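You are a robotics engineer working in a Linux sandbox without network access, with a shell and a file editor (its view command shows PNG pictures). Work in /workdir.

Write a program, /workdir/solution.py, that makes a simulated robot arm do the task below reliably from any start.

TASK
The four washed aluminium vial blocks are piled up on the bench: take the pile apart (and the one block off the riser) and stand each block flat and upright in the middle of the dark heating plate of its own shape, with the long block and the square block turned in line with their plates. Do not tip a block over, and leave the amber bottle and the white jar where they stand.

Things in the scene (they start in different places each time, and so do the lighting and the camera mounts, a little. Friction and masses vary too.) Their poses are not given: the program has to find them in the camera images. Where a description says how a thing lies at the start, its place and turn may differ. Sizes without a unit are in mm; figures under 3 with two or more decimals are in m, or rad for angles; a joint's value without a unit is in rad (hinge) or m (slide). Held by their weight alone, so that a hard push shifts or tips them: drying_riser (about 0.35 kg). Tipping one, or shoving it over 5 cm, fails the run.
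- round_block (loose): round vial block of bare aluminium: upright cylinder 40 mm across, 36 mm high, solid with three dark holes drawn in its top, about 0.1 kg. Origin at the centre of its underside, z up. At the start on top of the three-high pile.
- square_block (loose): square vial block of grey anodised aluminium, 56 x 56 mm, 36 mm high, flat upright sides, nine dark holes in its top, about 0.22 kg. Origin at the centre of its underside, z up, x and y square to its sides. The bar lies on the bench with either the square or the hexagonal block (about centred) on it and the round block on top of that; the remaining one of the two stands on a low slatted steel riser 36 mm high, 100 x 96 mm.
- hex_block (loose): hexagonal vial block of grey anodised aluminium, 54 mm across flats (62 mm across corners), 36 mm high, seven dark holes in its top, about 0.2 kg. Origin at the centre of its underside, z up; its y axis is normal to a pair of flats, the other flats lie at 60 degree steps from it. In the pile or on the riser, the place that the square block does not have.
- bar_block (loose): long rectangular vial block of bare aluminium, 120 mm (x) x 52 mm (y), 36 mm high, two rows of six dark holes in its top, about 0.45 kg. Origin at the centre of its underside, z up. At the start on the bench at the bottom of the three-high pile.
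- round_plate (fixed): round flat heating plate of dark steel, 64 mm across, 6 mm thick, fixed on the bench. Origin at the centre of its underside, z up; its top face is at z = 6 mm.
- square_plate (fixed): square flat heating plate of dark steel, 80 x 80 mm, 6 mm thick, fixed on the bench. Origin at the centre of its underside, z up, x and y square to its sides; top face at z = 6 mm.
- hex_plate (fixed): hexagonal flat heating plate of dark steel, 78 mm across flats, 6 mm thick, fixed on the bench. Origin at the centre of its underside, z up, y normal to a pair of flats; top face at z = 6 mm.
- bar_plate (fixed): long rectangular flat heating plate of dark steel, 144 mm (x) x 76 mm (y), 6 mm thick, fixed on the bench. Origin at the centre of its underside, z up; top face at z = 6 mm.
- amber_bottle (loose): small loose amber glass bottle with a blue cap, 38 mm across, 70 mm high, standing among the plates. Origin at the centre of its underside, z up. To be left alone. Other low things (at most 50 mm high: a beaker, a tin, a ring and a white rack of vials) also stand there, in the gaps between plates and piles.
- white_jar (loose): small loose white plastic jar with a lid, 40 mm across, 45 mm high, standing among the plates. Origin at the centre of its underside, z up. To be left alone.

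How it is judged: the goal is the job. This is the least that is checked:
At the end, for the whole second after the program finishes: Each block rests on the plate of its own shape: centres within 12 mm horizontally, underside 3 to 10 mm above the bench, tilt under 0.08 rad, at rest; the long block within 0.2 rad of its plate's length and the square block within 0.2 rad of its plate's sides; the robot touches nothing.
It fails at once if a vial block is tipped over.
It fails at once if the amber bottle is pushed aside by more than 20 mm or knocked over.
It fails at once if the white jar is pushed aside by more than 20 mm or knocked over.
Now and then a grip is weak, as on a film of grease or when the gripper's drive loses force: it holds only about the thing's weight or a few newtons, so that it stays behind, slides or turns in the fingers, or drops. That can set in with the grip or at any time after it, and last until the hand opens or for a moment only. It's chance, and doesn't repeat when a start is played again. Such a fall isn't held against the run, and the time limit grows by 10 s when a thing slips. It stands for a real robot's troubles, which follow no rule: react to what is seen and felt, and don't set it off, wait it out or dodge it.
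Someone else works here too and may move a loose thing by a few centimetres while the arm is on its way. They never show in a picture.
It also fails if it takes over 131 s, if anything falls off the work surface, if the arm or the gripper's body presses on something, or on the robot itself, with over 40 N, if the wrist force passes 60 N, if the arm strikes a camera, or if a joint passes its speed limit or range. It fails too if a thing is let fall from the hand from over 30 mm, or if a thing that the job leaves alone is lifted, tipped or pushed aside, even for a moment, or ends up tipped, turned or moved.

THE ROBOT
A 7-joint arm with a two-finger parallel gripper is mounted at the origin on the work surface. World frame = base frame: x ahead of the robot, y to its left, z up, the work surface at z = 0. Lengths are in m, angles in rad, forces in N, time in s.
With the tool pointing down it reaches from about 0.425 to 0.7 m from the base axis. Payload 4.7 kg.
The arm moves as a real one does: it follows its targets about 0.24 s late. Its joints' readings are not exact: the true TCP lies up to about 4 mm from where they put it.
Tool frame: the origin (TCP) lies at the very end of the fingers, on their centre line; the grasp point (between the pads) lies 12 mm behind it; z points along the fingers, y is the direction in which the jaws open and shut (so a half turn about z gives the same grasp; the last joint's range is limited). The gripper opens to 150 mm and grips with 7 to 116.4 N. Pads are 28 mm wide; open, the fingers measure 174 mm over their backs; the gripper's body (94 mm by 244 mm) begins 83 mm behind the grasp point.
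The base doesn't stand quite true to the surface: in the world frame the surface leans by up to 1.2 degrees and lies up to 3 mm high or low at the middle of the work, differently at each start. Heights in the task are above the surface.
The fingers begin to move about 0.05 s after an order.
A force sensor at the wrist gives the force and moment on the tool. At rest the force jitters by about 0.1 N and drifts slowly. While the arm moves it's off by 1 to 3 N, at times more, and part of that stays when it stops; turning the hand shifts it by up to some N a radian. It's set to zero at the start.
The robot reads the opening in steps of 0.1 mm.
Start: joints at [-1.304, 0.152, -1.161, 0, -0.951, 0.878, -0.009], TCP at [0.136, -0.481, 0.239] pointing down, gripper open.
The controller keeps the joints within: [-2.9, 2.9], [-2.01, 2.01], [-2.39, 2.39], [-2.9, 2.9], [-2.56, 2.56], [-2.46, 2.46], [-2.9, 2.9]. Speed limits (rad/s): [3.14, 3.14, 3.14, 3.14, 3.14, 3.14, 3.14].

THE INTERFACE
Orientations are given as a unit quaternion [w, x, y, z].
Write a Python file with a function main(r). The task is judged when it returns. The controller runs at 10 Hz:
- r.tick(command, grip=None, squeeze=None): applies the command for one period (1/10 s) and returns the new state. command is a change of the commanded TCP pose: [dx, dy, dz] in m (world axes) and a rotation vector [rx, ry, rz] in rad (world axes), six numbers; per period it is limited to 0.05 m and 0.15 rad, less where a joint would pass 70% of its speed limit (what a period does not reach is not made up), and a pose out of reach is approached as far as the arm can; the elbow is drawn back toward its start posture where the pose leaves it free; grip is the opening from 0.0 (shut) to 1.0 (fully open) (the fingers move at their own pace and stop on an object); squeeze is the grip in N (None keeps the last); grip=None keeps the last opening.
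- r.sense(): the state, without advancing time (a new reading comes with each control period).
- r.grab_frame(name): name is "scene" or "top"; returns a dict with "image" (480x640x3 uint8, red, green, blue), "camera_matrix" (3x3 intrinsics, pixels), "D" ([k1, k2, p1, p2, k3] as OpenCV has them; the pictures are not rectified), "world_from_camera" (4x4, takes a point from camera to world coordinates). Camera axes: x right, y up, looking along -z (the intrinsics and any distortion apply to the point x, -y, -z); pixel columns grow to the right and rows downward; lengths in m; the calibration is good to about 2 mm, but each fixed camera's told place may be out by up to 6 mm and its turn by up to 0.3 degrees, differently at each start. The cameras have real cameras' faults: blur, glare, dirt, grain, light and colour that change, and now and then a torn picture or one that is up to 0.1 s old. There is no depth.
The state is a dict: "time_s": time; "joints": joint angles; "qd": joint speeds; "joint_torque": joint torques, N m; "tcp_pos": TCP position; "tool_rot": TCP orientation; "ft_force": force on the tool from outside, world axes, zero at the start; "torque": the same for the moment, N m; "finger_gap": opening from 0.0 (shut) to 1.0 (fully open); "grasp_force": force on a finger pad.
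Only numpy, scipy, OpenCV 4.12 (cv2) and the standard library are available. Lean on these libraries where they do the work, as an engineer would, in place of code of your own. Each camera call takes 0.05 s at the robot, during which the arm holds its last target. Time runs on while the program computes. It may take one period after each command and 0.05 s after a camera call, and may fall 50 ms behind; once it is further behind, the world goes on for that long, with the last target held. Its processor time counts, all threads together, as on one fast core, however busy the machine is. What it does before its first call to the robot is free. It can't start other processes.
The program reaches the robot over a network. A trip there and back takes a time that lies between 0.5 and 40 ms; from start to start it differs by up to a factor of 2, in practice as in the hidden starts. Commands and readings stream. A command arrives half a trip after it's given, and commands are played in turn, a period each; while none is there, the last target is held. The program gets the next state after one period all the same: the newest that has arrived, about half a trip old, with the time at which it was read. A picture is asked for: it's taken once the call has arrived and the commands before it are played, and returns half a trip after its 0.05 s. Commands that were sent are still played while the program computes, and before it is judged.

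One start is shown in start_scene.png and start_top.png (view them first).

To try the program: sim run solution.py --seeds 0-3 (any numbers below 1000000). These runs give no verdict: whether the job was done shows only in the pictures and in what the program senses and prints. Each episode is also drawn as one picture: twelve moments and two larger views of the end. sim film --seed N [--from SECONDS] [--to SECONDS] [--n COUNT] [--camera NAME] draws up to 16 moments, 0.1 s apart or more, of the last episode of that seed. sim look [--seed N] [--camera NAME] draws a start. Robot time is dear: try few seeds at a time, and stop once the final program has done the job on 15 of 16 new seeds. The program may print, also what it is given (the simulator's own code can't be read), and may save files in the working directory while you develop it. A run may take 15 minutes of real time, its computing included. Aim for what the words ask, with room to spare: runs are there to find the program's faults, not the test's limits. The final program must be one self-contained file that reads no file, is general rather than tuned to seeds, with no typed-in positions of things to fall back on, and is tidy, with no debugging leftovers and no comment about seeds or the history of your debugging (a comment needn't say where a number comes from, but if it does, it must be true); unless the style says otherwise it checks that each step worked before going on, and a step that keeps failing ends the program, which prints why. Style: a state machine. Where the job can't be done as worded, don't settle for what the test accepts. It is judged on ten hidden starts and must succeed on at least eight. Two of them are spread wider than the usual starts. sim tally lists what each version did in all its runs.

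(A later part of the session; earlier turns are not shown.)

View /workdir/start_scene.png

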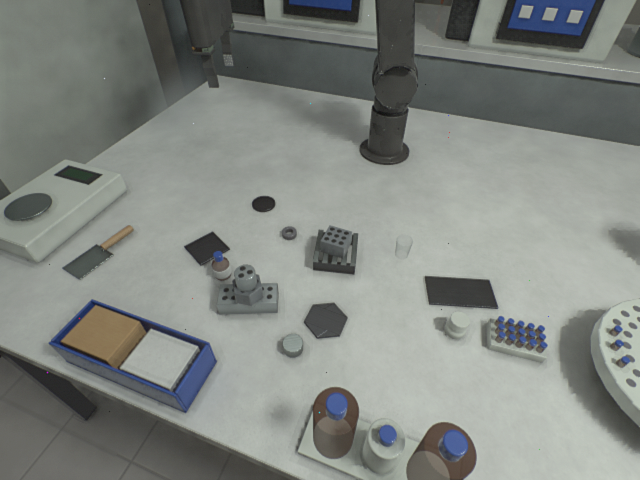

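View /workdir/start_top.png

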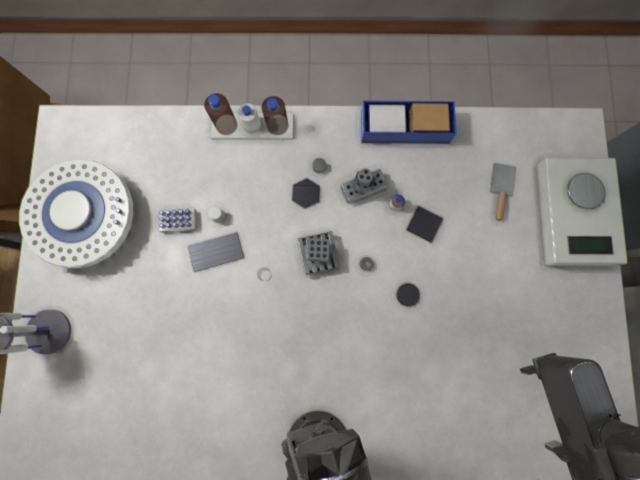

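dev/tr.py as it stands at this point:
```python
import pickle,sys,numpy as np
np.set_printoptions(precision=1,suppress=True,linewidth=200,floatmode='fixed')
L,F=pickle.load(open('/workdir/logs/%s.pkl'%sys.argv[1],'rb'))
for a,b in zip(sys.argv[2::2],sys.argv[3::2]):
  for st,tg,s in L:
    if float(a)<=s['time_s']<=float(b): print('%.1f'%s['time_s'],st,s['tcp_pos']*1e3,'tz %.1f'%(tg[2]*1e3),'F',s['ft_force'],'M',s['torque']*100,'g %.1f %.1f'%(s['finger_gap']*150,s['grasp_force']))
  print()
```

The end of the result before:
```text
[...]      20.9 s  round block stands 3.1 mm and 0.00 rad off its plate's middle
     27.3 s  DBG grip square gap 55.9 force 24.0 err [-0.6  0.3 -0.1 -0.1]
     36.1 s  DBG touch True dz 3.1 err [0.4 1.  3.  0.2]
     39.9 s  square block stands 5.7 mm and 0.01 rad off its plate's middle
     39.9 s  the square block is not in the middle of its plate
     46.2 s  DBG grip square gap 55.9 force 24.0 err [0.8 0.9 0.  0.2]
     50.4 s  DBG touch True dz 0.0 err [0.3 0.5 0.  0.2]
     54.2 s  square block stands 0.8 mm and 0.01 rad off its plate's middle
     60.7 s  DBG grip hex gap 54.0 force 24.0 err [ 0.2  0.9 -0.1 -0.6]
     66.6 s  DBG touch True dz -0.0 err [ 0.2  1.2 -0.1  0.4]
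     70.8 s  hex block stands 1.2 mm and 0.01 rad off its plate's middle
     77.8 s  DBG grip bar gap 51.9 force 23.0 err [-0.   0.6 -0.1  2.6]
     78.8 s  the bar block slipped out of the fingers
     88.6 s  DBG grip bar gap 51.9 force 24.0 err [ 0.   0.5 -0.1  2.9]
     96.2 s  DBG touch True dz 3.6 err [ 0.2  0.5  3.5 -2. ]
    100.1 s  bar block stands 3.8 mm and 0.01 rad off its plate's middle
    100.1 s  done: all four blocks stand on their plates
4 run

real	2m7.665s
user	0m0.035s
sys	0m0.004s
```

```bash
cd /workdir; grep -A60 "^seed 8" r.txt | grep -i "hex\|look" | tail -12; python3 dev/tr.py 440000437 61 72; sim film --seed 8 --from 61 --to 71.5 --n 12 --camera scene
```

View /workdir/pics/part_2_8.png

```text
     57.5 s  DBG look vis 1.00 like 0.99 0.99
     58.7 s  DBG look vis 0.96 like 0.95 0.95
     60.8 s  DBG look vis 0.56 like 0.96 0.96
     61.6 s  DBG grip hex gap 54.0 force 24.0 err [ 0.6 -1.   0.3 -0.1]
     70.8 s  the hex block has shifted in the fingers: easing it flat
      8.1 s  DBG look vis 1.00 like 0.99 0.99
      9.1 s  DBG look vis 1.00 like 0.99 0.99
     11.1 s  DBG look vis 0.67 like 0.99 0.99
     23.2 s  DBG look vis 1.00 like 0.99 0.99
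     24.5 s  DBG look vis 1.00 like 0.95 0.95
     26.5 s  DBG look vis 0.56 like 0.93 0.93
     42.2 s  DBG look vis 1.00 like 0.99 0.99
61.1 grip [522.0 106.6  46.9] tz 46.6 F [ 0.7 -0.7  2.6] M [-1.8  0.6  2.4] g 62.4 0.0
61.2 grip [522.0 106.6  46.8] tz 46.6 F [ 0.7 -0.8  2.6] M [-2.9 -1.5  1.3] g 57.0 0.0
61.3 grip [522.0 106.6  46.9] tz 46.6 F [ 0.7 -0.8  2.8] M [-2.7 -5.6 -0.1] g 54.0 24.0
61.4 grip [522.0 106.6  46.8] tz 46.6 F [ 0.6 -0.5  2.6] M [ 3.3 -2.0 -0.9] g 54.0 24.0
61.5 grip [522.0 106.6  46.8] tz 46.6 F [ 0.8 -0.7  2.7] M [-0.3 -3.7  0.6] g 54.0 24.0
61.6 grip [522.0 106.6  46.8] tz 46.6 F [ 0.6 -0.6  2.5] M [ 1.5 -4.5 -1.5] g 54.0 24.0
61.7 lift [522.0 106.6  46.8] tz 49.1 F [ 0.6 -0.6  2.6] M [ 2.1 -3.8 -0.1] g 54.0 24.0
61.8 lift [522.0 106.6  46.8] tz 51.6 F [ 0.6 -0.7  2.6] M [ 1.4 -5.6  0.3] g 54.0 24.0
61.9 lift [522.0 106.6  46.8] tz 54.1 F [ 0.6 -0.6  2.4] M [ 0.4 -3.2 -0.4] g 54.0 24.0
62.0 lift [521.9 106.4  46.9] tz 56.6 F [ 1.2 -0.4  2.0] M [  5.5 -15.5  -1.9] g 54.0 24.0
62.1 lift [519.2 105.7  47.5] tz 59.1 F [ 0.4 -1.0 -0.3] M [-5.0  0.4 -1.0] g 54.0 24.0
62.2 lift [517.3 105.4  51.7] tz 61.6 F [ 0.9 -0.6  1.0] M [-5.2  2.0 -0.1] g 54.0 24.0
62.3 lift [519.2 105.8  56.2] tz 64.6 F [1.0 0.1 0.9] M [-2.7 -6.7  0.9] g 54.0 24.0
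62.4 lift [520.6 106.0  60.1] tz 70.6 F [ 0.6 -0.6  0.8] M [-3.0 -2.8  2.1] g 54.0 24.0
62.5 lift [520.9 106.1  64.4] tz 79.6 F [ 0.6 -0.9  0.3] M [-3.7 -0.5  0.4] g 54.0 24.0
62.6 lift [521.3 106.2  70.6] tz 89.3 F [ 1.0 -0.7  0.6] M [-3.6 -0.3  1.3] g 54.0 24.0
62.7 lift [521.8 106.3  78.5] tz 96.1 F [ 1.1 -0.8  0.6] M [-6.1  0.6 -1.3] g 54.0 24.0
62.8 lift [522.3 106.3  86.6] tz 99.8 F [ 0.6 -1.4  0.9] M [-3.7 -1.2  0.5] g 54.0 24.0
62.9 lift [522.4 106.4  92.9] tz 100.6 F [ 1.0 -1.1  1.2] M [-4.0  1.1 -0.0] g 54.0 24.0
63.0 carry [522.3 106.3  96.9] tz 100.6 F [ 1.1 -0.7  1.4] M [-2.8 -4.3 -0.8] g 54.0 24.0
63.1 carry [520.6 106.7  99.2] tz 100.6 F [ 0.9 -2.0  0.0] M [-17.6  -1.5   0.5] g 54.0 24.0
63.2 carry [519.2 112.2 104.1] tz 100.6 F [ 1.2 -2.2  3.0] M [-14.9  -7.1  -0.3] g 54.0 24.0
63.3 carry [510.9 121.8 104.3] tz 100.5 F [ 2.0 -1.7  1.5] M [-11.9 -14.5   0.2] g 54.0 24.0
63.4 carry [493.6 134.7 102.9] tz 100.5 F [ 0.5 -1.1 -0.0] M [-9.8 -0.6 -0.1] g 54.0 24.0
63.5 carry [476.0 150.4 103.2] tz 100.5 F [ 1.0 -0.8  0.3] M [-5.2 -4.6  1.6] g 54.0 24.0
63.6 carry [455.5 165.9 103.5] tz 100.5 F [0.9 0.3 0.4] M [-4.3  1.1  1.1] g 54.0 24.0
63.7 carry [434.0 181.0 103.8] tz 100.5 F [ 1.3 -1.2  0.7] M [-5.0  0.5 -0.8] g 54.0 24.0
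63.8 carry [412.1 195.9 103.9] tz 100.4 F [ 1.1 -0.3  1.4] M [-2.8 -1.7  0.7] g 54.0 24.0
63.9 carry [395.2 213.1 103.6] tz 100.3 F [-0.4 -2.2  0.4] M [-7.9  8.7 -0.3] g 54.0 24.0
64.0 carry [384.7 233.5 103.5] tz 100.2 F [ 1.5 -0.7  1.0] M [-1.8 -6.7  0.9] g 54.0 24.0
64.1 carry [373.9 253.5 101.0] tz 100.1 F [-0.4 -1.0 -0.6] M [-11.9  15.9   0.7] g 54.0 24.0
64.2 carry [369.9 274.1 101.1] tz 100.1 F [0.4 0.8 1.9] M [8.6 4.0 2.0] g 54.0 24.0
64.3 set_down [370.8 287.3 101.0] tz 100.1 F [-0.5  1.3  1.2] M [17.4  9.9  1.3] g 54.0 24.0
64.4 set_down [373.9 295.5 100.8] tz 100.1 F [ 1.3 -0.3  1.0] M [ 0.7 -1.5  1.2] g 54.0 24.0
64.5 set_down [375.1 298.7 100.6] tz 96.3 F [ 0.7 -0.9  1.4] M [-4.1 -0.5  0.2] g 54.0 24.0
64.6 set_down [375.0 300.0  99.1] tz 88.8 F [ 0.6 -0.3  1.1] M [1.8 1.2 0.8] g 54.0 24.0
64.7 set_down [375.5 300.8  97.1] tz 77.6 F [ 0.6 -1.0  1.4] M [-5.9  1.5  0.3] g 54.0 24.0
64.8 set_down [377.4 302.5  92.7] tz 63.7 F [1.2 0.1 3.3] M [-2.8 -4.6  1.9] g 54.0 24.0
64.9 set_down [377.9 303.1  81.2] tz 53.5 F [ 1.3 -0.1  1.1] M [ 1.8 -5.2  1.2] g 54.0 24.0
65.0 set_down [376.3 302.0  69.1] tz 47.0 F [ 0.4 -1.0  0.7] M [-5.6 -0.1  0.8] g 54.0 24.0
65.1 set_down [375.6 301.6  59.1] tz 44.3 F [ 0.8 -0.1  0.8] M [-3.4  0.4  0.2] g 54.0 24.0
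65.2 set_down [375.3 301.5  53.3] tz 44.3 F [ 0.0 -0.3  3.6] M [-1.4  7.9  1.8] g 54.0 24.0
65.3 set_down [375.4 301.5  53.1] tz 44.3 F [-1.6 -3.3 29.8] M [-56.8  49.4   1.3] g 54.0 24.0
65.4 set_down [375.4 301.5  53.0] tz 44.3 F [-3.7 -4.7 40.0] M [-94.9 105.0   0.1] g 54.0 24.0
65.5 set_down [375.6 301.5  51.7] tz 44.3 F [-4.9 -6.8 48.9] M [-161.8  126.5    0.5] g 54.0 24.0
65.6 set_down [376.1 301.3  48.6] tz 44.3 F [-4.7 -5.5 47.9] M [-131.2  131.3    6.1] g 54.0 24.0
65.7 set_down [376.4 301.3  46.7] tz 44.3 F [-4.1 -5.7 46.7] M [-132.9  119.0   10.8] g 54.0 24.0
65.8 set_down [376.5 301.2  45.7] tz 44.3 F [-3.9 -5.6 45.6] M [-133.8  110.1   13.9] g 54.0 24.0
65.9 set_down [376.6 301.2  45.2] tz 44.3 F [-3.8 -5.5 45.3] M [-133.0  107.1   16.1] g 54.0 24.0
66.0 set_down [376.6 301.2  44.9] tz 44.3 F [-3.6 -5.6 45.2] M [-135.8  105.7   15.7] g 54.0 24.0
66.1 set_down [376.6 301.2  44.8] tz 44.3 F [-3.5 -5.6 45.5] M [-134.6  105.3   14.4] g 54.0 24.0
66.2 set_down [376.7 301.3  44.8] tz 44.3 F [-3.4 -5.6 46.4] M [-141.7   98.7   16.3] g 54.0 24.0
66.3 set_down [376.7 301.4  44.8] tz 44.3 F [-3.2 -5.2 45.9] M [-133.5   94.5   16.9] g 54.0 24.0
66.4 set_down [376.8 301.4  44.8] tz 44.3 F [-2.8 -5.0 47.0] M [-129.0   86.7   17.4] g 54.0 24.0
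66.5 set_down [376.8 301.4  44.8] tz 44.3 F [-2.7 -4.9 46.9] M [-129.3   83.1   16.8] g 54.0 24.0
66.6 set_down [376.8 301.4  44.8] tz 44.3 F [-3.4 -5.4 47.6] M [-134.4   95.9   21.6] g 54.0 24.0
66.7 set_down [376.8 301.5  44.8] tz 44.3 F [-3.2 -5.2 48.1] M [-135.4   92.7   19.9] g 54.0 24.0
66.8 set_down [376.8 301.5  44.6] tz 44.3 F [-2.4 -5.1 46.1] M [-110.9   73.2   16.8] g 54.0 24.0
66.9 set_down [376.8 301.5  44.6] tz 44.3 F [-1.7 -4.7 45.7] M [-112.6   62.8   15.5] g 54.0 24.0
67.0 set_down [376.8 301.5  44.6] tz 44.3 F [-1.8 -4.5 45.3] M [-111.8   65.4   12.6] g 54.0 24.0
67.1 set_down [376.8 301.5  44.6] tz 44.3 F [-1.7 -4.7 46.0] M [-106.8   64.7    8.4] g 54.0 24.0
67.2 set_down [376.8 301.4  44.5] tz 44.3 F [-1.2 -4.4 45.2] M [-110.7   64.1   -0.3] g 54.0 24.0
67.3 set_down [376.8 301.4  44.5] tz 44.3 F [-1.0 -4.4 44.5] M [-104.3   62.2    0.8] g 54.0 24.0
67.4 set_down [376.8 301.4  44.5] tz 44.3 F [-0.9 -4.6 44.8] M [-101.4   62.4   -0.2] g 54.0 24.0
67.5 set_down [376.9 301.4  44.5] tz 44.3 F [-1.0 -4.5 44.2] M [-99.3  60.4  -2.2] g 54.0 24.0
67.6 set_down [376.9 301.4  44.5] tz 44.3 F [-0.9 -4.6 44.0] M [-98.5  58.8  -2.3] g 54.0 24.0
67.7 set_down [376.8 301.4  44.5] tz 44.3 F [-1.0 -5.5 47.1] M [-121.4   55.4   -2.5] g 54.0 24.0
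67.8 set_down [376.8 301.5  44.5] tz 44.3 F [-0.1 -6.7 47.3] M [-151.3   37.6   -1.6] g 54.0 24.0
67.9 set_down [376.8 301.5  44.5] tz 44.3 F [ 0.4 -7.3 47.4] M [-170.0   26.1   -1.5] g 54.0 24.0
68.0 set_down [376.8 301.5  44.5] tz 44.3 F [ 0.6 -7.5 47.4] M [-176.8   19.0   -1.0] g 54.0 24.0
68.1 set_down [376.8 301.5  44.5] tz 44.3 F [ 0.9 -7.9 47.4] M [-187.1   11.1   -2.4] g 54.0 24.0
68.2 set_down [376.8 301.5  44.5] tz 44.3 F [ 2.1 -9.2 47.4] M [-223.8  -14.4   -1.1] g 54.0 24.0
68.3 set_down [376.8 301.5  44.5] tz 44.3 F [  3.0 -10.3  47.4] M [-252.2  -35.5   -0.7] g 54.0 24.0
68.4 set_down [376.8 301.5  44.5] tz 44.3 F [  3.5 -10.9  47.6] M [-268.0  -48.4    0.2] g 54.0 24.0
68.5 set_down [376.8 301.5  44.5] tz 44.3 F [  3.7 -11.2  47.5] M [-275.1  -53.2   -0.6] g 54.0 24.0
68.6 set_down [376.8 301.5  44.5] tz 44.3 F [  3.9 -11.6  47.4] M [-284.5  -59.0    0.1] g 54.0 24.0
68.7 set_down [376.4 302.4  44.4] tz 44.3 F [ 5.0 -9.1 45.1] M [-235.6  -90.5    1.3] g 54.0 24.0
68.8 set_down [376.2 302.8  44.4] tz 44.3 F [ 5.5 -9.1 43.3] M [-239.2 -105.6   -0.1] g 54.0 24.0
68.9 set_down [376.1 303.1  44.4] tz 44.3 F [ 5.6 -9.0 44.1] M [-238.6 -114.1    0.1] g 54.0 24.0
69.0 set_down [376.0 303.2  44.4] tz 44.3 F [ 5.7 -9.0 43.6] M [-236.7 -118.8   -0.8] g 54.0 24.0
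69.1 set_down [375.9 303.3  44.4] tz 44.3 F [ 5.8 -8.7 43.6] M [-233.5 -120.6    0.9] g 54.0 24.0
69.2 set_down [375.9 303.3  44.4] tz 44.3 F [ 5.9 -9.0 43.2] M [-231.9 -125.0   -0.6] g 54.0 24.0
69.3 set_down [375.9 303.3  44.4] tz 44.3 F [ 5.8 -9.0 43.3] M [-231.8 -124.5    0.8] g 54.0 24.0
69.4 set_down [375.9 303.3  44.4] tz 44.3 F [ 5.8 -9.0 43.3] M [-231.0 -123.7    0.7] g 54.0 24.0
69.5 set_down [375.9 303.3  44.4] tz 44.3 F [ 5.9 -9.0 43.3] M [-231.4 -122.5   -0.4] g 54.0 24.0
69.6 set_down [375.9 303.3  44.4] tz 44.3 F [ 5.8 -8.9 43.4] M [-231.0 -122.9   -1.1] g 54.0 24.0
69.7 set_down [375.9 303.3  44.4] tz 44.3 F [ 5.8 -8.9 43.2] M [-232.9 -124.3    0.7] g 54.0 24.0
69.8 set_down [375.9 303.3  44.4] tz 44.3 F [ 5.8 -9.0 43.4] M [-230.8 -122.5    0.8] g 54.0 24.0
69.9 set_down [375.9 303.3  44.4] tz 44.3 F [ 5.8 -8.9 43.3] M [-231.5 -124.0    1.7] g 54.0 24.0
70.0 set_down [375.9 303.3  44.4] tz 44.3 F [ 5.9 -9.0 43.4] M [-231.7 -123.9   -0.4] g 54.0 24.0
70.1 set_down [375.9 303.3  44.4] tz 44.3 F [ 5.9 -9.0 43.3] M [-232.2 -121.9    1.7] g 54.0 24.0
70.2 set_down [375.9 303.3  44.4] tz 44.3 F [ 5.9 -9.0 43.3] M [-230.3 -124.1    0.1] g 54.0 24.0
70.3 set_down [375.9 303.3  44.4] tz 44.3 F [ 5.9 -9.0 43.4] M [-232.6 -123.0    0.9] g 54.0 24.0
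70.4 set_down [375.9 303.3  44.4] tz 44.3 F [ 5.8 -9.0 43.6] M [-231.0 -123.2    0.1] g 54.0 24.0
70.5 set_down [375.9 303.3  44.4] tz 41.8 F [ 6.0 -8.9 45.9] M [-232.1 -124.2   -0.6] g 54.0 24.0
70.6 set_down [375.9 303.3  44.3] tz 39.3 F [ 5.4 -9.5 51.1] M [-244.0  -99.7    0.1] g 54.0 24.0
70.7 set_down [375.5 303.4  42.8] tz 46.8 F [ 5.0 -8.9 49.4] M [-210.0  -90.2   -0.7] g 54.0 25.9
70.8 set_down [375.5 303.4  42.8] tz 44.3 F [ 5.3 -9.0 48.0] M [-214.0 -101.0   -0.3] g 54.0 25.9
70.9 set_down [375.3 303.8  42.2] tz 44.3 F [ 5.4 -7.0 39.6] M [-193.7  -98.6    0.2] g 54.1 22.9
71.0 set_down [375.3 303.8  42.2] tz 43.1 F [ 5.4 -6.6 37.7] M [-173.7 -105.9    0.6] g 54.1 22.3
71.1 set_down [375.3 303.8  42.2] tz 41.9 F [ 5.5 -6.6 37.8] M [-174.9 -103.2    2.8] g 54.1 22.3
71.2 set_down [375.3 303.8  42.2] tz 40.7 F [ 5.4 -6.7 39.7] M [-177.3 -101.7    1.6] g 54.1 22.9
71.3 set_down [375.3 303.8  42.1] tz 39.5 F [ 4.8 -7.2 46.3] M [-191.5  -86.6    2.7] g 54.1 25.4
71.4 set_down [375.3 303.8  42.1] tz 38.3 F [ 3.7 -8.0 52.3] M [-210.6  -59.5   -0.9] g 54.1 27.6
71.5 set_down [375.3 303.8  42.0] tz 37.1 F [ 3.2 -8.4 58.0] M [-221.2  -46.4   -0.4] g 54.1 30.0

picture: /workdir/pics/part_2_8.png
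```

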